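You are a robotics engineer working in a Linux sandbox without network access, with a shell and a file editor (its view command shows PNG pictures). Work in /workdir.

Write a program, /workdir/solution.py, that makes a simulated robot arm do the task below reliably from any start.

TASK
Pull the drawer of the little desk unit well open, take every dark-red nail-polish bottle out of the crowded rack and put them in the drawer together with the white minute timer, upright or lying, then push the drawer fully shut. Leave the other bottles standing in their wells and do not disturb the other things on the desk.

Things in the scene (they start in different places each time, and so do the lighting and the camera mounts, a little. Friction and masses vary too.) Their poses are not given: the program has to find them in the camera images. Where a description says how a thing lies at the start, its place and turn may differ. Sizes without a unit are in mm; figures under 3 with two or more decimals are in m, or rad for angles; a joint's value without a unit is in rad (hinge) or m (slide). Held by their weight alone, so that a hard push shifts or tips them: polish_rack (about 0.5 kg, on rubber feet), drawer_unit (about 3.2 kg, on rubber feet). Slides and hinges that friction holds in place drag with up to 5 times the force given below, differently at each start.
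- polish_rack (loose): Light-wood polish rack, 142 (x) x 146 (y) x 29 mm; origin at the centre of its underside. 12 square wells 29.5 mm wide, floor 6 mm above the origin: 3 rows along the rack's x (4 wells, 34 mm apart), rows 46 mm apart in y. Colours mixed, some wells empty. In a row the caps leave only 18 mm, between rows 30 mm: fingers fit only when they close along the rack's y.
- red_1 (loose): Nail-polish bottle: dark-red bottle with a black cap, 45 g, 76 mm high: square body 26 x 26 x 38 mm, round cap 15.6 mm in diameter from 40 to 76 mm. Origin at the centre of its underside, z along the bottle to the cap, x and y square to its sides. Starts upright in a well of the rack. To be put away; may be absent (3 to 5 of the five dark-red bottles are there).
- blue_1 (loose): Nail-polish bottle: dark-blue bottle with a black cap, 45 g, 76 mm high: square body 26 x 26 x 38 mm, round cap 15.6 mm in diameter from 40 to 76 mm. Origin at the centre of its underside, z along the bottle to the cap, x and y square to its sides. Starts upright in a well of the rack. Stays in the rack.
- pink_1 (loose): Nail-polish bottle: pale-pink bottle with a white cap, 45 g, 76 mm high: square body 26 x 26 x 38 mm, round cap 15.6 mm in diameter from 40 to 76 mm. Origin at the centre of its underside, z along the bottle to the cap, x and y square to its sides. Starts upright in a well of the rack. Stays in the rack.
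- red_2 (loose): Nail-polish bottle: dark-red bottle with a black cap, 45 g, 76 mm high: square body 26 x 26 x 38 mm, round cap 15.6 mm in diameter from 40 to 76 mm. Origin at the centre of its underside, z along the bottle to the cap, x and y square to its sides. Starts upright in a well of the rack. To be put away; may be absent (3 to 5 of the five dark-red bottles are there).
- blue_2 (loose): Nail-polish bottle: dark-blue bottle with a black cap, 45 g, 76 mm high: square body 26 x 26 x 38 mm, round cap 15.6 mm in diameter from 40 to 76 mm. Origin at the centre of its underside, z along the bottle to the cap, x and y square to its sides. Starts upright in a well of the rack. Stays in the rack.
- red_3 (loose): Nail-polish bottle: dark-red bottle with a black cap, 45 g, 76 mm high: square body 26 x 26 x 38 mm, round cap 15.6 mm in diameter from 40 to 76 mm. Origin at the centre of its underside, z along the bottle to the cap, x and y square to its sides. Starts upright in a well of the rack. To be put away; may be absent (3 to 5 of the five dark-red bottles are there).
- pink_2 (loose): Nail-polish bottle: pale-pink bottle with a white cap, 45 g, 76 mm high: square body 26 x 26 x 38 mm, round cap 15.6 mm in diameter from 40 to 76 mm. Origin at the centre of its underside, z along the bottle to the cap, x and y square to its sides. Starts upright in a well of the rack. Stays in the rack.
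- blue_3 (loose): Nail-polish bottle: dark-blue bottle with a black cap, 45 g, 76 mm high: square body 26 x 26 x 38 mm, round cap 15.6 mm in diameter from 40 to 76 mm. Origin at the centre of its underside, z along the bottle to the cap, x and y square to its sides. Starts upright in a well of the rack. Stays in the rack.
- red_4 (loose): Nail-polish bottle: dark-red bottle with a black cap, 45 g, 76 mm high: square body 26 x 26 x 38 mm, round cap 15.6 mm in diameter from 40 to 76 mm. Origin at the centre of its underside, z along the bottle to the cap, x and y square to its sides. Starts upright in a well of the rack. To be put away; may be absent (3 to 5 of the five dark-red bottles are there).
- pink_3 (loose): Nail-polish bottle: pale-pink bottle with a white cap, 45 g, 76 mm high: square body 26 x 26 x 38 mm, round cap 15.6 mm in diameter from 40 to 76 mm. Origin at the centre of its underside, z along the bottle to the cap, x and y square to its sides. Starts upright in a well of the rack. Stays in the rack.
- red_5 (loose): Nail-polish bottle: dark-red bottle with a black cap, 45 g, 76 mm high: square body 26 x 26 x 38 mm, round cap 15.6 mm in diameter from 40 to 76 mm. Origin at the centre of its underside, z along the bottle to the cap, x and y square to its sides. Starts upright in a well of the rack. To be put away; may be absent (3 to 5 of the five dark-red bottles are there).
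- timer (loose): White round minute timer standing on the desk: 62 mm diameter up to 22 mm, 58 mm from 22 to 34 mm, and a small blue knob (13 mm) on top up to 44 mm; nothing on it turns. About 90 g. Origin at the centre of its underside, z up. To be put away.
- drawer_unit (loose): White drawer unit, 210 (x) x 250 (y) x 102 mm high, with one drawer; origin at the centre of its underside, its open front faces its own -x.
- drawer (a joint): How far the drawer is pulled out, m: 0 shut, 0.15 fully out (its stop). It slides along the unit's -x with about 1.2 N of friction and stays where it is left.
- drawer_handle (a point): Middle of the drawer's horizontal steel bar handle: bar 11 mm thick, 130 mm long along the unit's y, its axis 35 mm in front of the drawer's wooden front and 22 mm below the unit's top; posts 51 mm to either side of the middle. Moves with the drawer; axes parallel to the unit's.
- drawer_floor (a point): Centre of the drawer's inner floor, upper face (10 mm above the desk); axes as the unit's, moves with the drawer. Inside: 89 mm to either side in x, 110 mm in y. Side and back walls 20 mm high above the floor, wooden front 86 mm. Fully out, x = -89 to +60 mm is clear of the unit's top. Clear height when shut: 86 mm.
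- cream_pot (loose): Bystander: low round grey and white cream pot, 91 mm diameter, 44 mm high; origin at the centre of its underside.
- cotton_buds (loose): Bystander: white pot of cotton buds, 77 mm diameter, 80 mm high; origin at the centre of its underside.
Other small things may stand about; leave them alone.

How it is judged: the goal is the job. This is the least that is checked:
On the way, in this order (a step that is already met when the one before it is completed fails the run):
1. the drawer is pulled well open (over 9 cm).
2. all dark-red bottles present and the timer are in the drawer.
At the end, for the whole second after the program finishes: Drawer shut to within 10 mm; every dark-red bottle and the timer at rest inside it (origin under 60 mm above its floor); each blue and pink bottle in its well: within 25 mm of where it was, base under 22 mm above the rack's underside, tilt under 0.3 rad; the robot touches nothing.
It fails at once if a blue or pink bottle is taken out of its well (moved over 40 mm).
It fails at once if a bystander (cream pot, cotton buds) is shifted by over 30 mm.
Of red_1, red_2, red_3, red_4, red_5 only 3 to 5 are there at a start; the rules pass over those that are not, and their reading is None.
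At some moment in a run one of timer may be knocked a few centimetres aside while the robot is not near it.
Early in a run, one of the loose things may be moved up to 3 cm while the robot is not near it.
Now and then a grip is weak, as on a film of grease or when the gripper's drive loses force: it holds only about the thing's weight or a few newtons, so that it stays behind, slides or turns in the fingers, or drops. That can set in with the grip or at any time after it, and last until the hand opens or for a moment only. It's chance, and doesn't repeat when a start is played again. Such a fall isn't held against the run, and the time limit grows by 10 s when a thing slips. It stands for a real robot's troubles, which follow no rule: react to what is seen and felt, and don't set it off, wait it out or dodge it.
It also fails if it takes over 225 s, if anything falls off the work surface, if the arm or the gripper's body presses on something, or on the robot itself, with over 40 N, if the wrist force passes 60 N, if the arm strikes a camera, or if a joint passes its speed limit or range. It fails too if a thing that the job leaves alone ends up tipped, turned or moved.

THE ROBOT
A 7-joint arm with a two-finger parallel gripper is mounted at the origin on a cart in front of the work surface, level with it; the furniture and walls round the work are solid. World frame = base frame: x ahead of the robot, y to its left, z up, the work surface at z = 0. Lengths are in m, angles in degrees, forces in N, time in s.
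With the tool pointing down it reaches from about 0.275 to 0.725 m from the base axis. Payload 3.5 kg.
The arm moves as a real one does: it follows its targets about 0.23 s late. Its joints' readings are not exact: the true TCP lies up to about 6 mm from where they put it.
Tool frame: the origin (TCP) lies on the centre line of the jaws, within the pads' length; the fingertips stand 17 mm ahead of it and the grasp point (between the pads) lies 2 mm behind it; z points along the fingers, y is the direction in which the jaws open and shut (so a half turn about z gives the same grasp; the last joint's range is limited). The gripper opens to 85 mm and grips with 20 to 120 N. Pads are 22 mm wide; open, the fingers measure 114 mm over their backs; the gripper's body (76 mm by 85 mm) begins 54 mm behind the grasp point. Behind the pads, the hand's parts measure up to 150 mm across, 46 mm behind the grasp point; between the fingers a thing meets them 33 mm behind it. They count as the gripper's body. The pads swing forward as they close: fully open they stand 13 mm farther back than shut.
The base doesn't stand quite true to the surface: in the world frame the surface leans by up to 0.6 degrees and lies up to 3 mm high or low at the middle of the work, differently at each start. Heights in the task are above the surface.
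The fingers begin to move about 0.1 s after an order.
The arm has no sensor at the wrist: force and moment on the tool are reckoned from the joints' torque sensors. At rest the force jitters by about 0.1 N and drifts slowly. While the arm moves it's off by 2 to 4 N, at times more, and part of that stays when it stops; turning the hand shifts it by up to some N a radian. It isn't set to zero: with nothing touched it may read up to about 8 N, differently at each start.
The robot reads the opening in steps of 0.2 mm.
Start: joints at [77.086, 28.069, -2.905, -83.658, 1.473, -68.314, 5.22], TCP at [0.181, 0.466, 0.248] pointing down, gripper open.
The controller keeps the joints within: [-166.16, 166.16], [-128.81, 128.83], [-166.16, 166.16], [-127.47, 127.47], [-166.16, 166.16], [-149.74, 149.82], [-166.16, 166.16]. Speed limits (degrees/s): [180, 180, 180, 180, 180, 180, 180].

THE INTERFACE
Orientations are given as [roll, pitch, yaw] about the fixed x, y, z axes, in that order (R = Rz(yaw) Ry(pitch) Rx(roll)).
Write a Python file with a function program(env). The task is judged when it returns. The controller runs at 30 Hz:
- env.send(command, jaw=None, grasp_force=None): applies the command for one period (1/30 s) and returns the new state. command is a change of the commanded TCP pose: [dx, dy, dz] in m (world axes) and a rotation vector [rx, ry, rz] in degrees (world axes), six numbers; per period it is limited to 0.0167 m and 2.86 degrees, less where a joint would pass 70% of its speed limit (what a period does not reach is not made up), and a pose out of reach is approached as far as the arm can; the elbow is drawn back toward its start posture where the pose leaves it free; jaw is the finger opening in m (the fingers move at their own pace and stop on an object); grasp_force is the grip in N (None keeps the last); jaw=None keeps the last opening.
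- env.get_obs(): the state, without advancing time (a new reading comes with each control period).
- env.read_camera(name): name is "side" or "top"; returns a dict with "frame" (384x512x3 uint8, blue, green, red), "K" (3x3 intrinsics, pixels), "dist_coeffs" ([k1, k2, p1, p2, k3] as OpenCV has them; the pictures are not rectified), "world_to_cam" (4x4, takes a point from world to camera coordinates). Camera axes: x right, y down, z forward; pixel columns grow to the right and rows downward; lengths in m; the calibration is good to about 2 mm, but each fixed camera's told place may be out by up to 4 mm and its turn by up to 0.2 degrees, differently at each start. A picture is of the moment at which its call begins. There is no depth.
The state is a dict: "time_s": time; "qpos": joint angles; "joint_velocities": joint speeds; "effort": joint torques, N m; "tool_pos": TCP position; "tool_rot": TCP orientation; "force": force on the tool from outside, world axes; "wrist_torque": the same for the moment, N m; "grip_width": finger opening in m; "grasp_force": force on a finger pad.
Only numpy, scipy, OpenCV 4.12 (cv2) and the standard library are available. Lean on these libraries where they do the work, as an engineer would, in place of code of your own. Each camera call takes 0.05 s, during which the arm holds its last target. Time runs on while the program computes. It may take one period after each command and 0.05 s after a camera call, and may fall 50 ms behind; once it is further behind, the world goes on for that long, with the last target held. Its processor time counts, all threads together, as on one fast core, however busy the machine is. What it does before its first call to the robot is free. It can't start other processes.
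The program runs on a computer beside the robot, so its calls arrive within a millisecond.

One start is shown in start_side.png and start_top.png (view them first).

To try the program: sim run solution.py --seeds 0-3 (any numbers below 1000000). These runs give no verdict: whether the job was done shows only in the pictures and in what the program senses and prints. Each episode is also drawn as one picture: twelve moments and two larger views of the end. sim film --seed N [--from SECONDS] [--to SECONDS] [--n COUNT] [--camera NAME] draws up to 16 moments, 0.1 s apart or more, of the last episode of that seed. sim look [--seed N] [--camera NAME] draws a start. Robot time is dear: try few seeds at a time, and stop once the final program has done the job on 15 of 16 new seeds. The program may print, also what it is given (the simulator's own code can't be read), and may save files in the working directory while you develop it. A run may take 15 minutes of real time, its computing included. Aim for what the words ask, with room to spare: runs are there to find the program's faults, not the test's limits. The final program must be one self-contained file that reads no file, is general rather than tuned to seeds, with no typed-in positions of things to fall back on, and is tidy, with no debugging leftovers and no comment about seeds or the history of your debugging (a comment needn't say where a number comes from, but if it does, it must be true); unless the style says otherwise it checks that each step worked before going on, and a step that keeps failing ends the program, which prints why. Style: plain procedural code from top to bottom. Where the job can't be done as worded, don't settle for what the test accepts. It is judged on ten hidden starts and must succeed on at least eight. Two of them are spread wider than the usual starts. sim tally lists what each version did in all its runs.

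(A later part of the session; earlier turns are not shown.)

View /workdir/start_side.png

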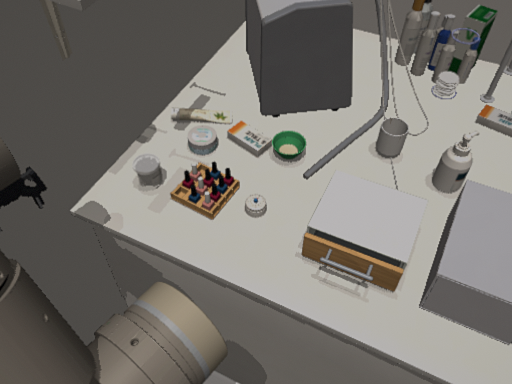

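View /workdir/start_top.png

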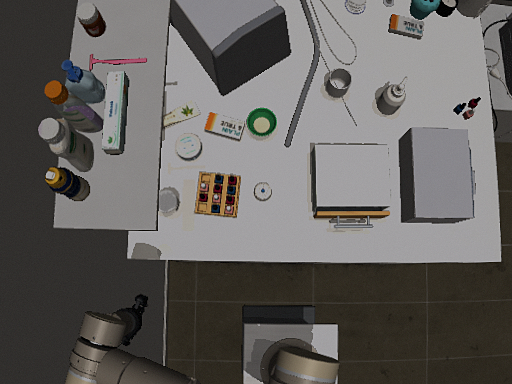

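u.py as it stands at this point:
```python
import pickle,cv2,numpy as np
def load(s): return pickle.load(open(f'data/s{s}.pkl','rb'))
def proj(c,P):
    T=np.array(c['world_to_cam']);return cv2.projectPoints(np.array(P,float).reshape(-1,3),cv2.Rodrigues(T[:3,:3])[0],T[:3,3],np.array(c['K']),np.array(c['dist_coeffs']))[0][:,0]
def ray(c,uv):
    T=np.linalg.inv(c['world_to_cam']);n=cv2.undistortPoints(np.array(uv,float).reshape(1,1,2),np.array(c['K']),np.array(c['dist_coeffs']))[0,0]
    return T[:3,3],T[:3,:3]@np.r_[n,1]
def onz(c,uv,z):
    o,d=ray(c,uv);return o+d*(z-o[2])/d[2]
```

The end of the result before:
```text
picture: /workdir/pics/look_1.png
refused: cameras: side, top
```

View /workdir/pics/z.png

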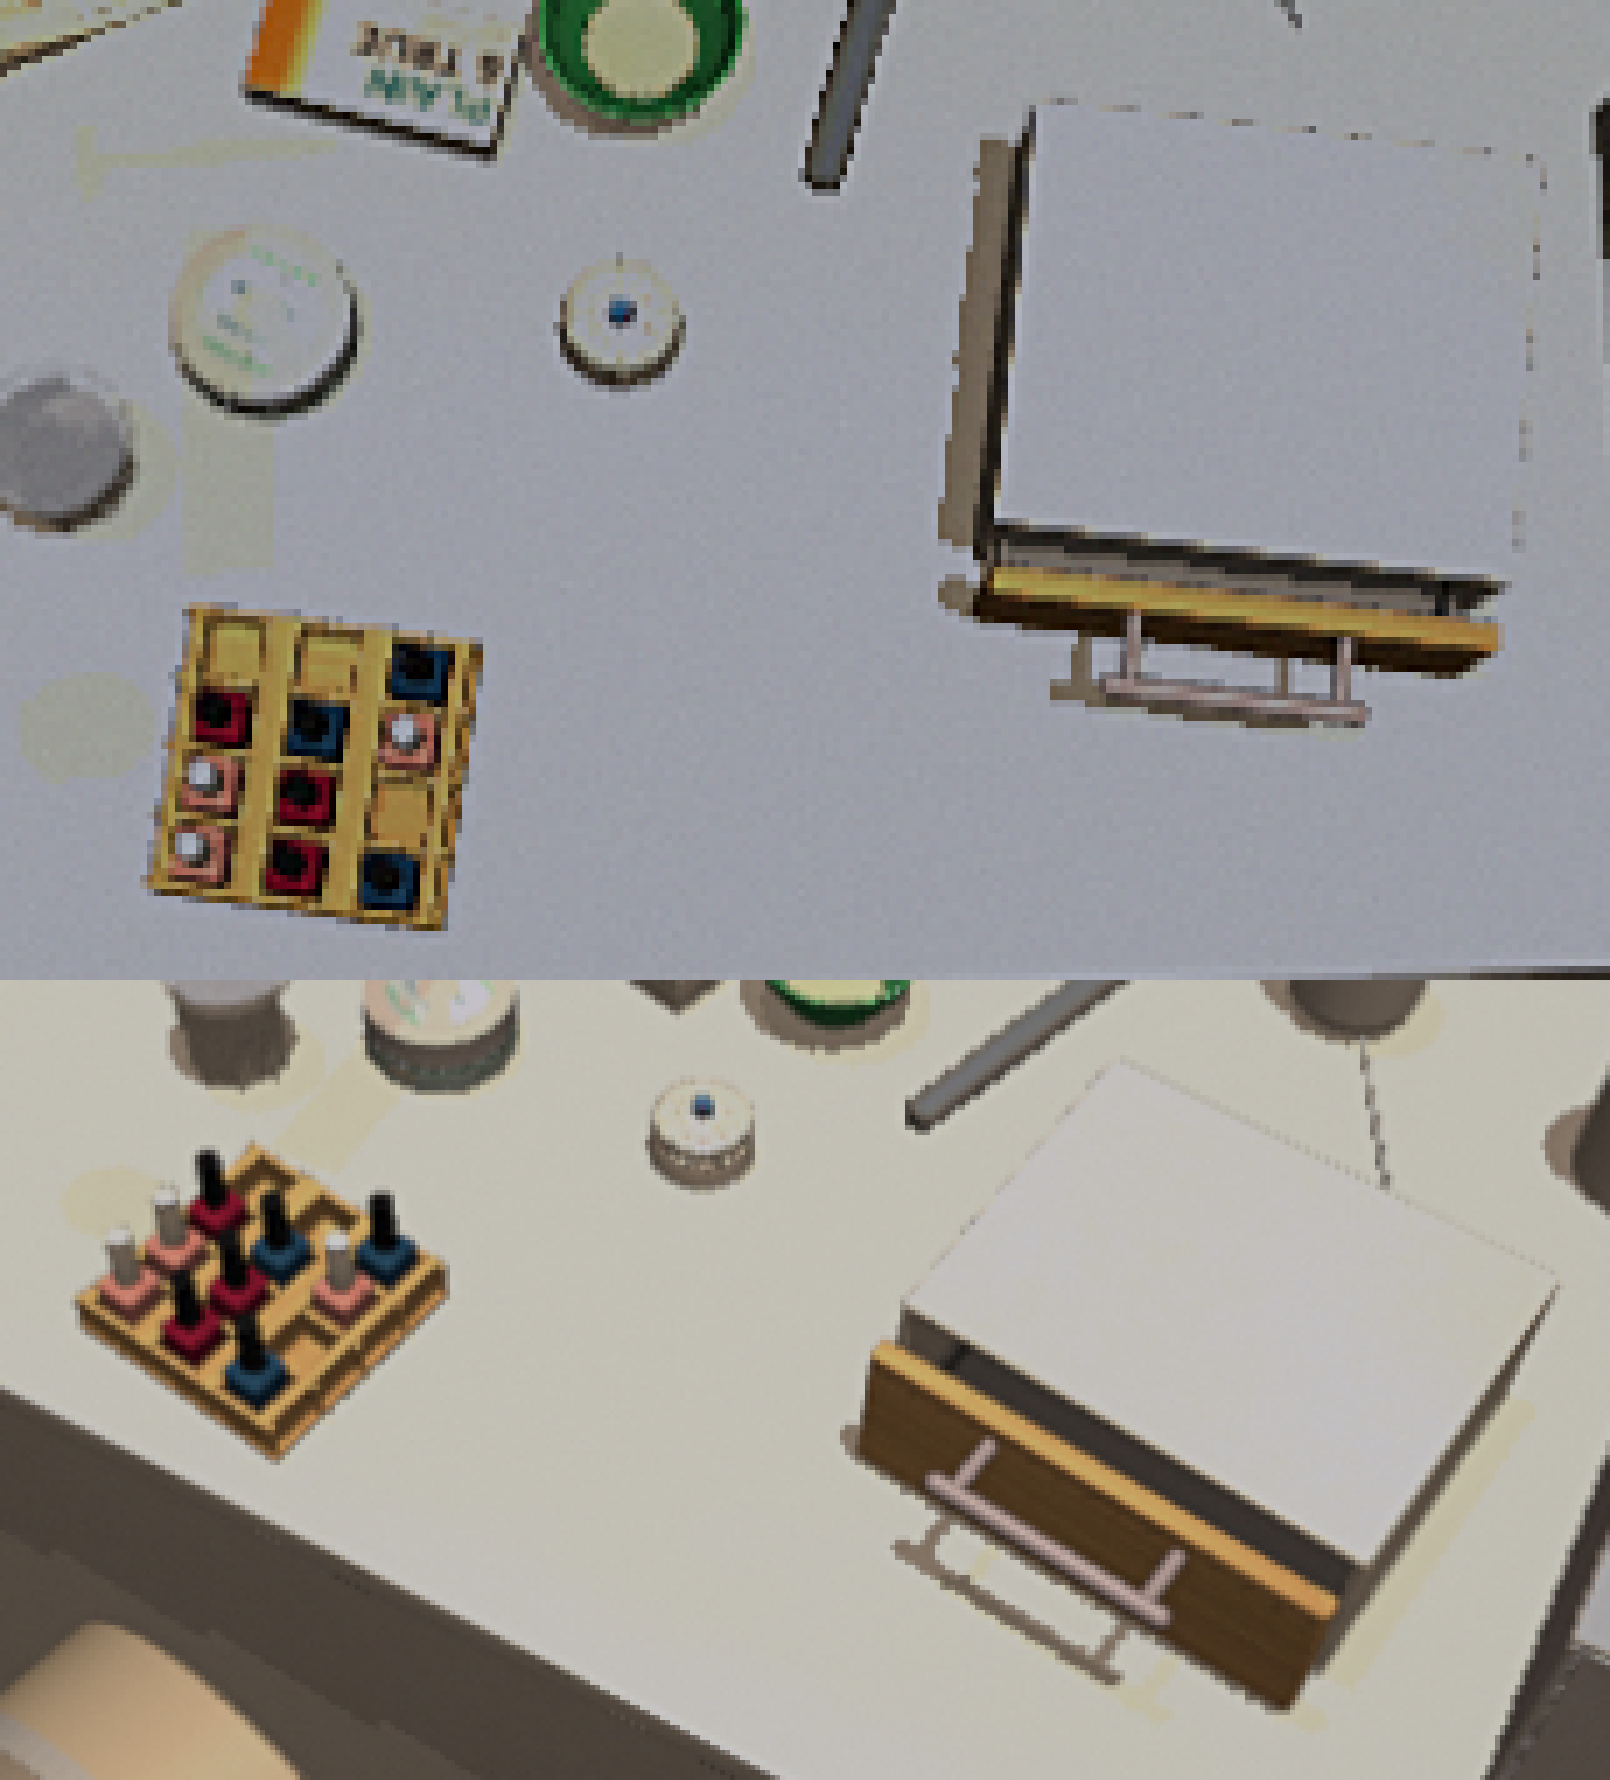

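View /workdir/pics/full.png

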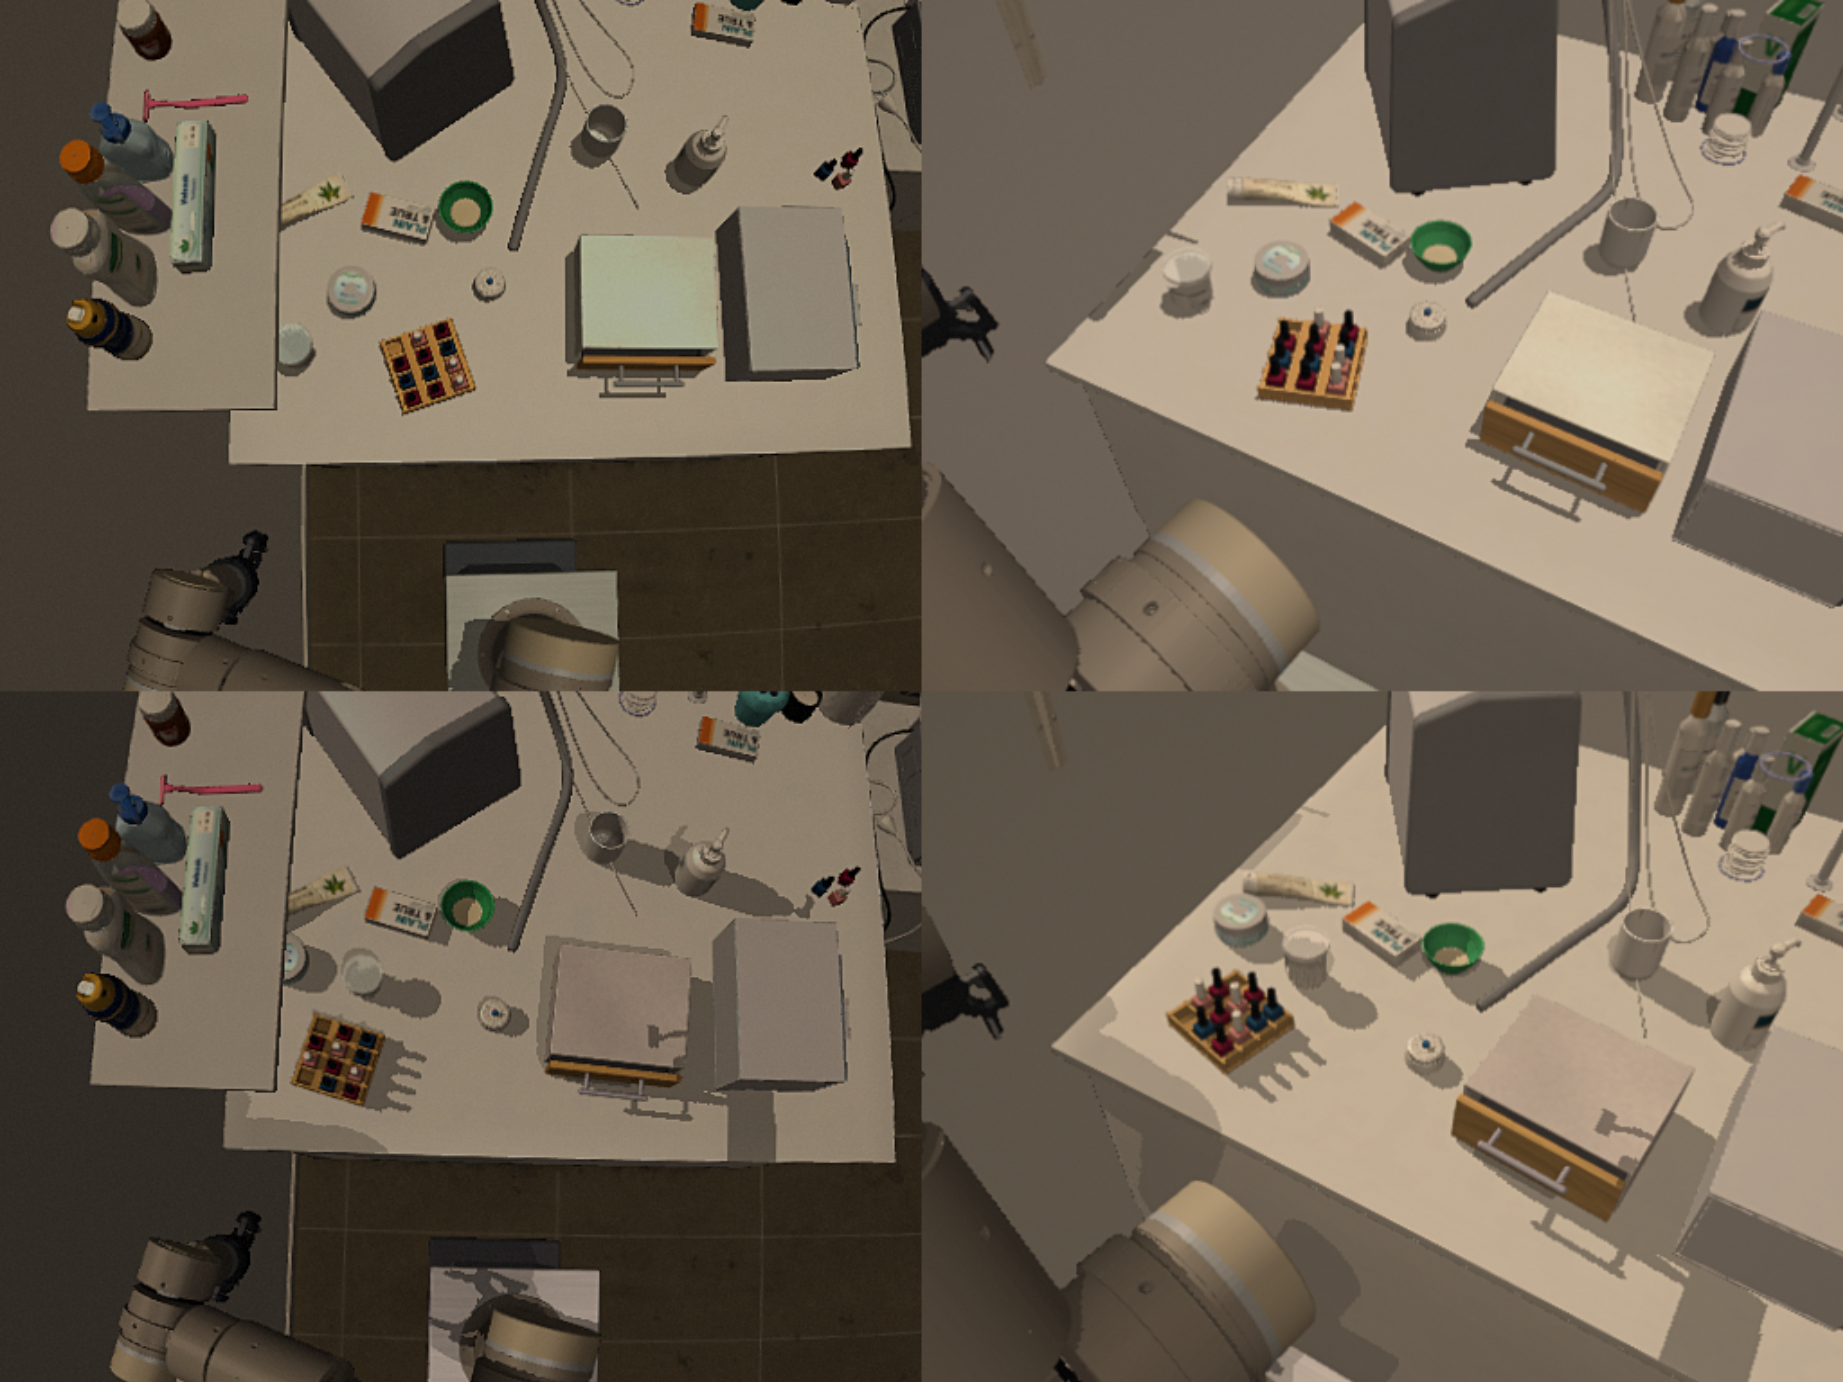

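```bash
cd /workdir; python3 - <<'E'
from u import *
c=load(1)['top'][0]
for n,uv,z in [('rack',(428,366),.03),('timer',(490,283),.04),('handle',(650,383),.08),('deskedge',(500,460),0),('deskL',(230,463),0),('box',(725,378),0),('rod',(513,248),0),('bowl',(465,210),0),('shelf',(276,408),.6),('shelf',(276,408),.8),('tv',(393,158),0)]:
    print(n,onz(c,np.array(uv)/1.8,z).round(3))
E
cat > exp1.py <<'E'
import numpy as np, pickle
from scipy.spatial.transform import Rotation as Ro
def program(env):
    o=env.get_obs(); S=dict(p=o['tool_pos'].copy(),R=Ro.from_euler('xyz',o['tool_rot'],degrees=True)); log=[];shots=[]
    def step(p,R,jaw=None):
        o=env.send(np.r_[p-S['p'],(R*S['R'].inv()).as_rotvec(degrees=True)],jaw=jaw);S['p']=p;S['R']=R;log.append((p,o));return o
    def move(p,yaw,v=.3,jaw=None,roll=0,pitch=0):
        p=np.array(p,float);R=Ro.from_euler('xyz',[180+roll,pitch,yaw],degrees=True);p0,R0=S['p'],S['R'];rv=(R*R0.inv()).as_rotvec()
        n=int(30*max(np.linalg.norm(p-p0)/v*1.6,np.linalg.norm(rv)*1.3,.3))
        for i in range(1,n+1):
            s=.5-.5*np.cos(np.pi*i/n);step(p0+(p-p0)*s,Ro.from_rotvec(rv*s)*R0,jaw)
        for i in range(20):o=step(p,R)
        print(o['time_s'],p,((o['tool_pos']-p)*1e3).round(1),o['force'].round(1),o['qpos'].round(0),o['grip_width'])
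        return o
    def shot(): shots.append((env.get_obs(),env.read_camera('top'),env.read_camera('side')))
    move([.35,.3,.2],20,jaw=0)
    move([.54,.2,.13],20);shot()
    move([.54,.2,.13],20,jaw=.085);shot()
    move([.45,.36,.13],0,jaw=0);shot()
    move([.45,.36,.13],0,jaw=0,pitch=-35);shot()
    move([.5,.05,.13],0,jaw=0,roll=-35);shot()
    o=move([.5,.05,.035],0,jaw=0);shot()
    f0=o['force']
    for i in range(150):
        o=step(S['p']-[0,0,.0003],S['R'])
        if i%4==0 or o['force'][2]-f0[2]>1.5: print(round(S['p'][2],4),o['tool_pos'][2].round(4),(o['force']-f0).round(1))
        if o['force'][2]-f0[2]>6:break
    for i in range(14):
        o=step(S['p']+[0,0,.004*(i==0)],S['R']);print('b',round(S['p'][2],4),o['tool_pos'][2].round(4),(o['force']-f0).round(1))
    move([.5,.05,.16],0)
    move([.5,-.2,.16],0);shot()
    move([.45,-.05,.16],90,jaw=.03);shot()
    pickle.dump((log,shots),open('data/exp1.pkl','wb'))
E
sim run exp1.py --seeds 1; python3 - <<'E'
from u import *
log,sh=pickle.load(open('data/exp1.pkl','rb'))
ims=[np.hstack([t['frame'],s['frame']]) for o,t,s in sh]
cv2.imwrite('pics/z.png',np.vstack([np.hstack(ims[i:i+2]) for i in range(0,8,2)]))
E
```

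View /workdir/pics/z.png

```text
rack [0.533 0.189 0.03 ]
timer [0.686 0.071 0.04 ]
handle [ 0.488 -0.214  0.08 ]
deskedge [0.357 0.058 0.   ]
deskL [0.358 0.569 0.   ]
box [ 0.503 -0.379  0.   ]
rod [0.764 0.023 0.   ]
bowl [0.842 0.115 0.   ]
shelf [0.409 0.354 0.6  ]
shelf [0.392 0.313 0.8  ]
tv [0.953 0.255 0.   ]
seed 1: ran (22.33 s)
  peaks (forces smoothed over 0.04 s; joint_speed as a share of its limit): {'wrist_N': 14.79, 'joint_speed': 0.48}
  printed:
    1.9333 [0.35 0.3  0.2 ] [ 0.9 -0.4 -0. ] [-4.3 -4.8 -0.8] [ 57.  31. -14. -91.   8. -59.  21.] 0.0
    3.8 [0.54 0.2  0.13] [ 1.3  0.  -0.1] [-4.6 -3.  -2.4] [ 28.  45.  -3. -75.   2. -59.   4.] 0.0
    4.8667 [0.54 0.2  0.13] [ 1.2 -0.5  0.3] [-4.8 -3.  -2.6] [ 27.  45.  -1. -76.   1. -59.   5.] 0.084992
    6.6 [0.45 0.36 0.13] [ 1.4  0.2 -0.1] [-5.5 -4.1 -1.6] [ 46.  45.  -3. -75.   3. -60.  42.] 0.0
    8.1333 [0.45 0.36 0.13] [ 1.5 -0.4  0.4] [-6.6 -4.2 -3.2] [  85.   57.  -38. -101.   -3.  -13.   69.] 0.0
    10.5667 [0.5  0.05 0.13] [2.  0.3 0. ] [-4.9 -0.3  0.6] [ 41.  55. -18. -83. -18. -62.  39.] 0.0
    12.1 [0.5   0.05  0.035] [1.  0.7 1.1] [-5.4 -6.3 -1.5] [ 13.  45.  -1. -96.   1. -39.  11.] 0.0
    0.0347 0.0353 [-0.4  1.3  0.1]
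    0.0335 0.0352 [-0.3  1.3  0.4]
    0.0323 0.0344 [-0.5  1.6  1.3]
    0.0317 0.0338 [-0.6  1.8  1.7]
    0.0314 0.0335 [-0.7  1.9  1.8]
    0.0311 0.0332 [-0.8  2.2  2. ]
    0.0308 0.033 [-0.8  2.4  2.2]
    0.0305 0.0327 [-0.9  2.3  2.1]
    0.0302 0.0324 [-0.9  2.2  2.3]
    0.0299 0.0321 [-1.4  2.2  2.1]
    0.0296 0.0318 [-1.3  2.3  1.9]
    0.0293 0.0315 [-0.8  2.   1.9]
    0.029 0.0312 [-0.9  2.4  1.8]
    0.0287 0.0309 [-0.6  2.4  1.6]
    0.0284 0.0306 [-0.6  2.4  1.6]
    0.0281 0.0303 [-0.6  2.3  1.6]
    0.0278 0.03 [-0.4  1.7  1.8]
    0.0275 0.0297 [-0.5  1.7  2.1]
    0.0272 0.0294 [-0.5  2.   2. ]
    0.0269 0.0292 [-0.6  2.   1.8]
    0.0266 0.0289 [-0.5  1.7  2. ]
    0.0263 0.0286 [-0.7  1.7  1.9]
    0.026 0.0283 [-1.1  1.7  1.9]
    0.0257 0.028 [-0.9  1.9  1.9]
    0.0254 0.0277 [-0.5  2.2  1.9]
    0.0251 0.0274 [-0.6  2.3  2. ]
    0.0248 0.0271 [-0.3  2.3  1.9]
    0.0245 0.0268 [-0.1  2.1  2.1]
    0.0242 0.0265 [-0.2  1.8  2.2]
    0.0239 0.0262 [-0.1  2.2  2.3]
    0.0236 0.0259 [0.1 2.4 2.4]
    0.0233 0.0256 [-0.1  2.6  2.6]
    0.023 0.0253 [0.1 2.4 2.3]
    0.0227 0.025 [0.2 2.3 2.1]
    0.0224 0.0247 [0.2 2.3 2.1]
    0.0221 0.0244 [0.  2.2 1.8]
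    0.0218 0.0241 [0.3 2.4 2. ]
    0.0215 0.0238 [0.1 2.5 1.6]
    0.0212 0.0235 [-0.   2.8  1.6]
    0.0203 0.0226 [0.5 2.8 1. ]
    0.0191 0.0214 [-0.2  3.2  0.6]
    0.0179 0.0202 [-0.2  3.1  0.8]
    0.0167 0.019 [0.4 3.3 0.9]
    0.0164 0.0187 [-0.8  4.7 14.6]
    b 0.0204 0.0187 [-1.7  4.6 11.7]
    b 0.0204 0.0187 [-3.9  4.6 18.2]
    b 0.0204 0.0187 [-4.2  4.9 16.2]
    b 0.0204 0.0187 [-4.3  4.7 14.8]
    b 0.0204 0.0187 [-4.2  4.5 13.1]
    b 0.0204 0.0187 [-3.4  4.3 10.9]
    b 0.0204 0.0187 [-2.2  4.2  8.5]
    b 0.0204 0.0187 [-1.3  3.9  6. ]
    b 0.0204 0.0188 [-0.8  3.6  4.1]
    b 0.0204 0.0188 [-0.1  3.5  2.3]
    b 0.0204 0.0188 [0.4 3.2 0.8]
    b 0.0204 0.0188 [-0.2  3.1  0.5]
    b 0.0204 0.019 [-0.1  3.1  0.5]
    b 0.0204 0.0193 [0.1 3.  0.8]
    16.1333 [0.5  0.05 0.16] [ 0.9 -0.9 -0. ] [-7.3 -4.2 -2.8] [ 15.  35.  -4. -90.   3. -56.  10.] 0.0
    18.1333 [ 0.5  -0.2   0.16] [ 1.3 -0.1  0.3] [-6.  -2.  -1.3] [-15.  38.  -2. -83.   1. -59. -17.] 0.0
    20.9333 [ 0.45 -0.05  0.16] [ 1.5 -0.6  0.3] [ 2.2 -4.4 -0.9] [  -3.   26.    5. -104.   -3.  -50.  -86.] 0.030046
seed 1 drawn, picture: /workdir/pics/film_29_1.png
1 run
```

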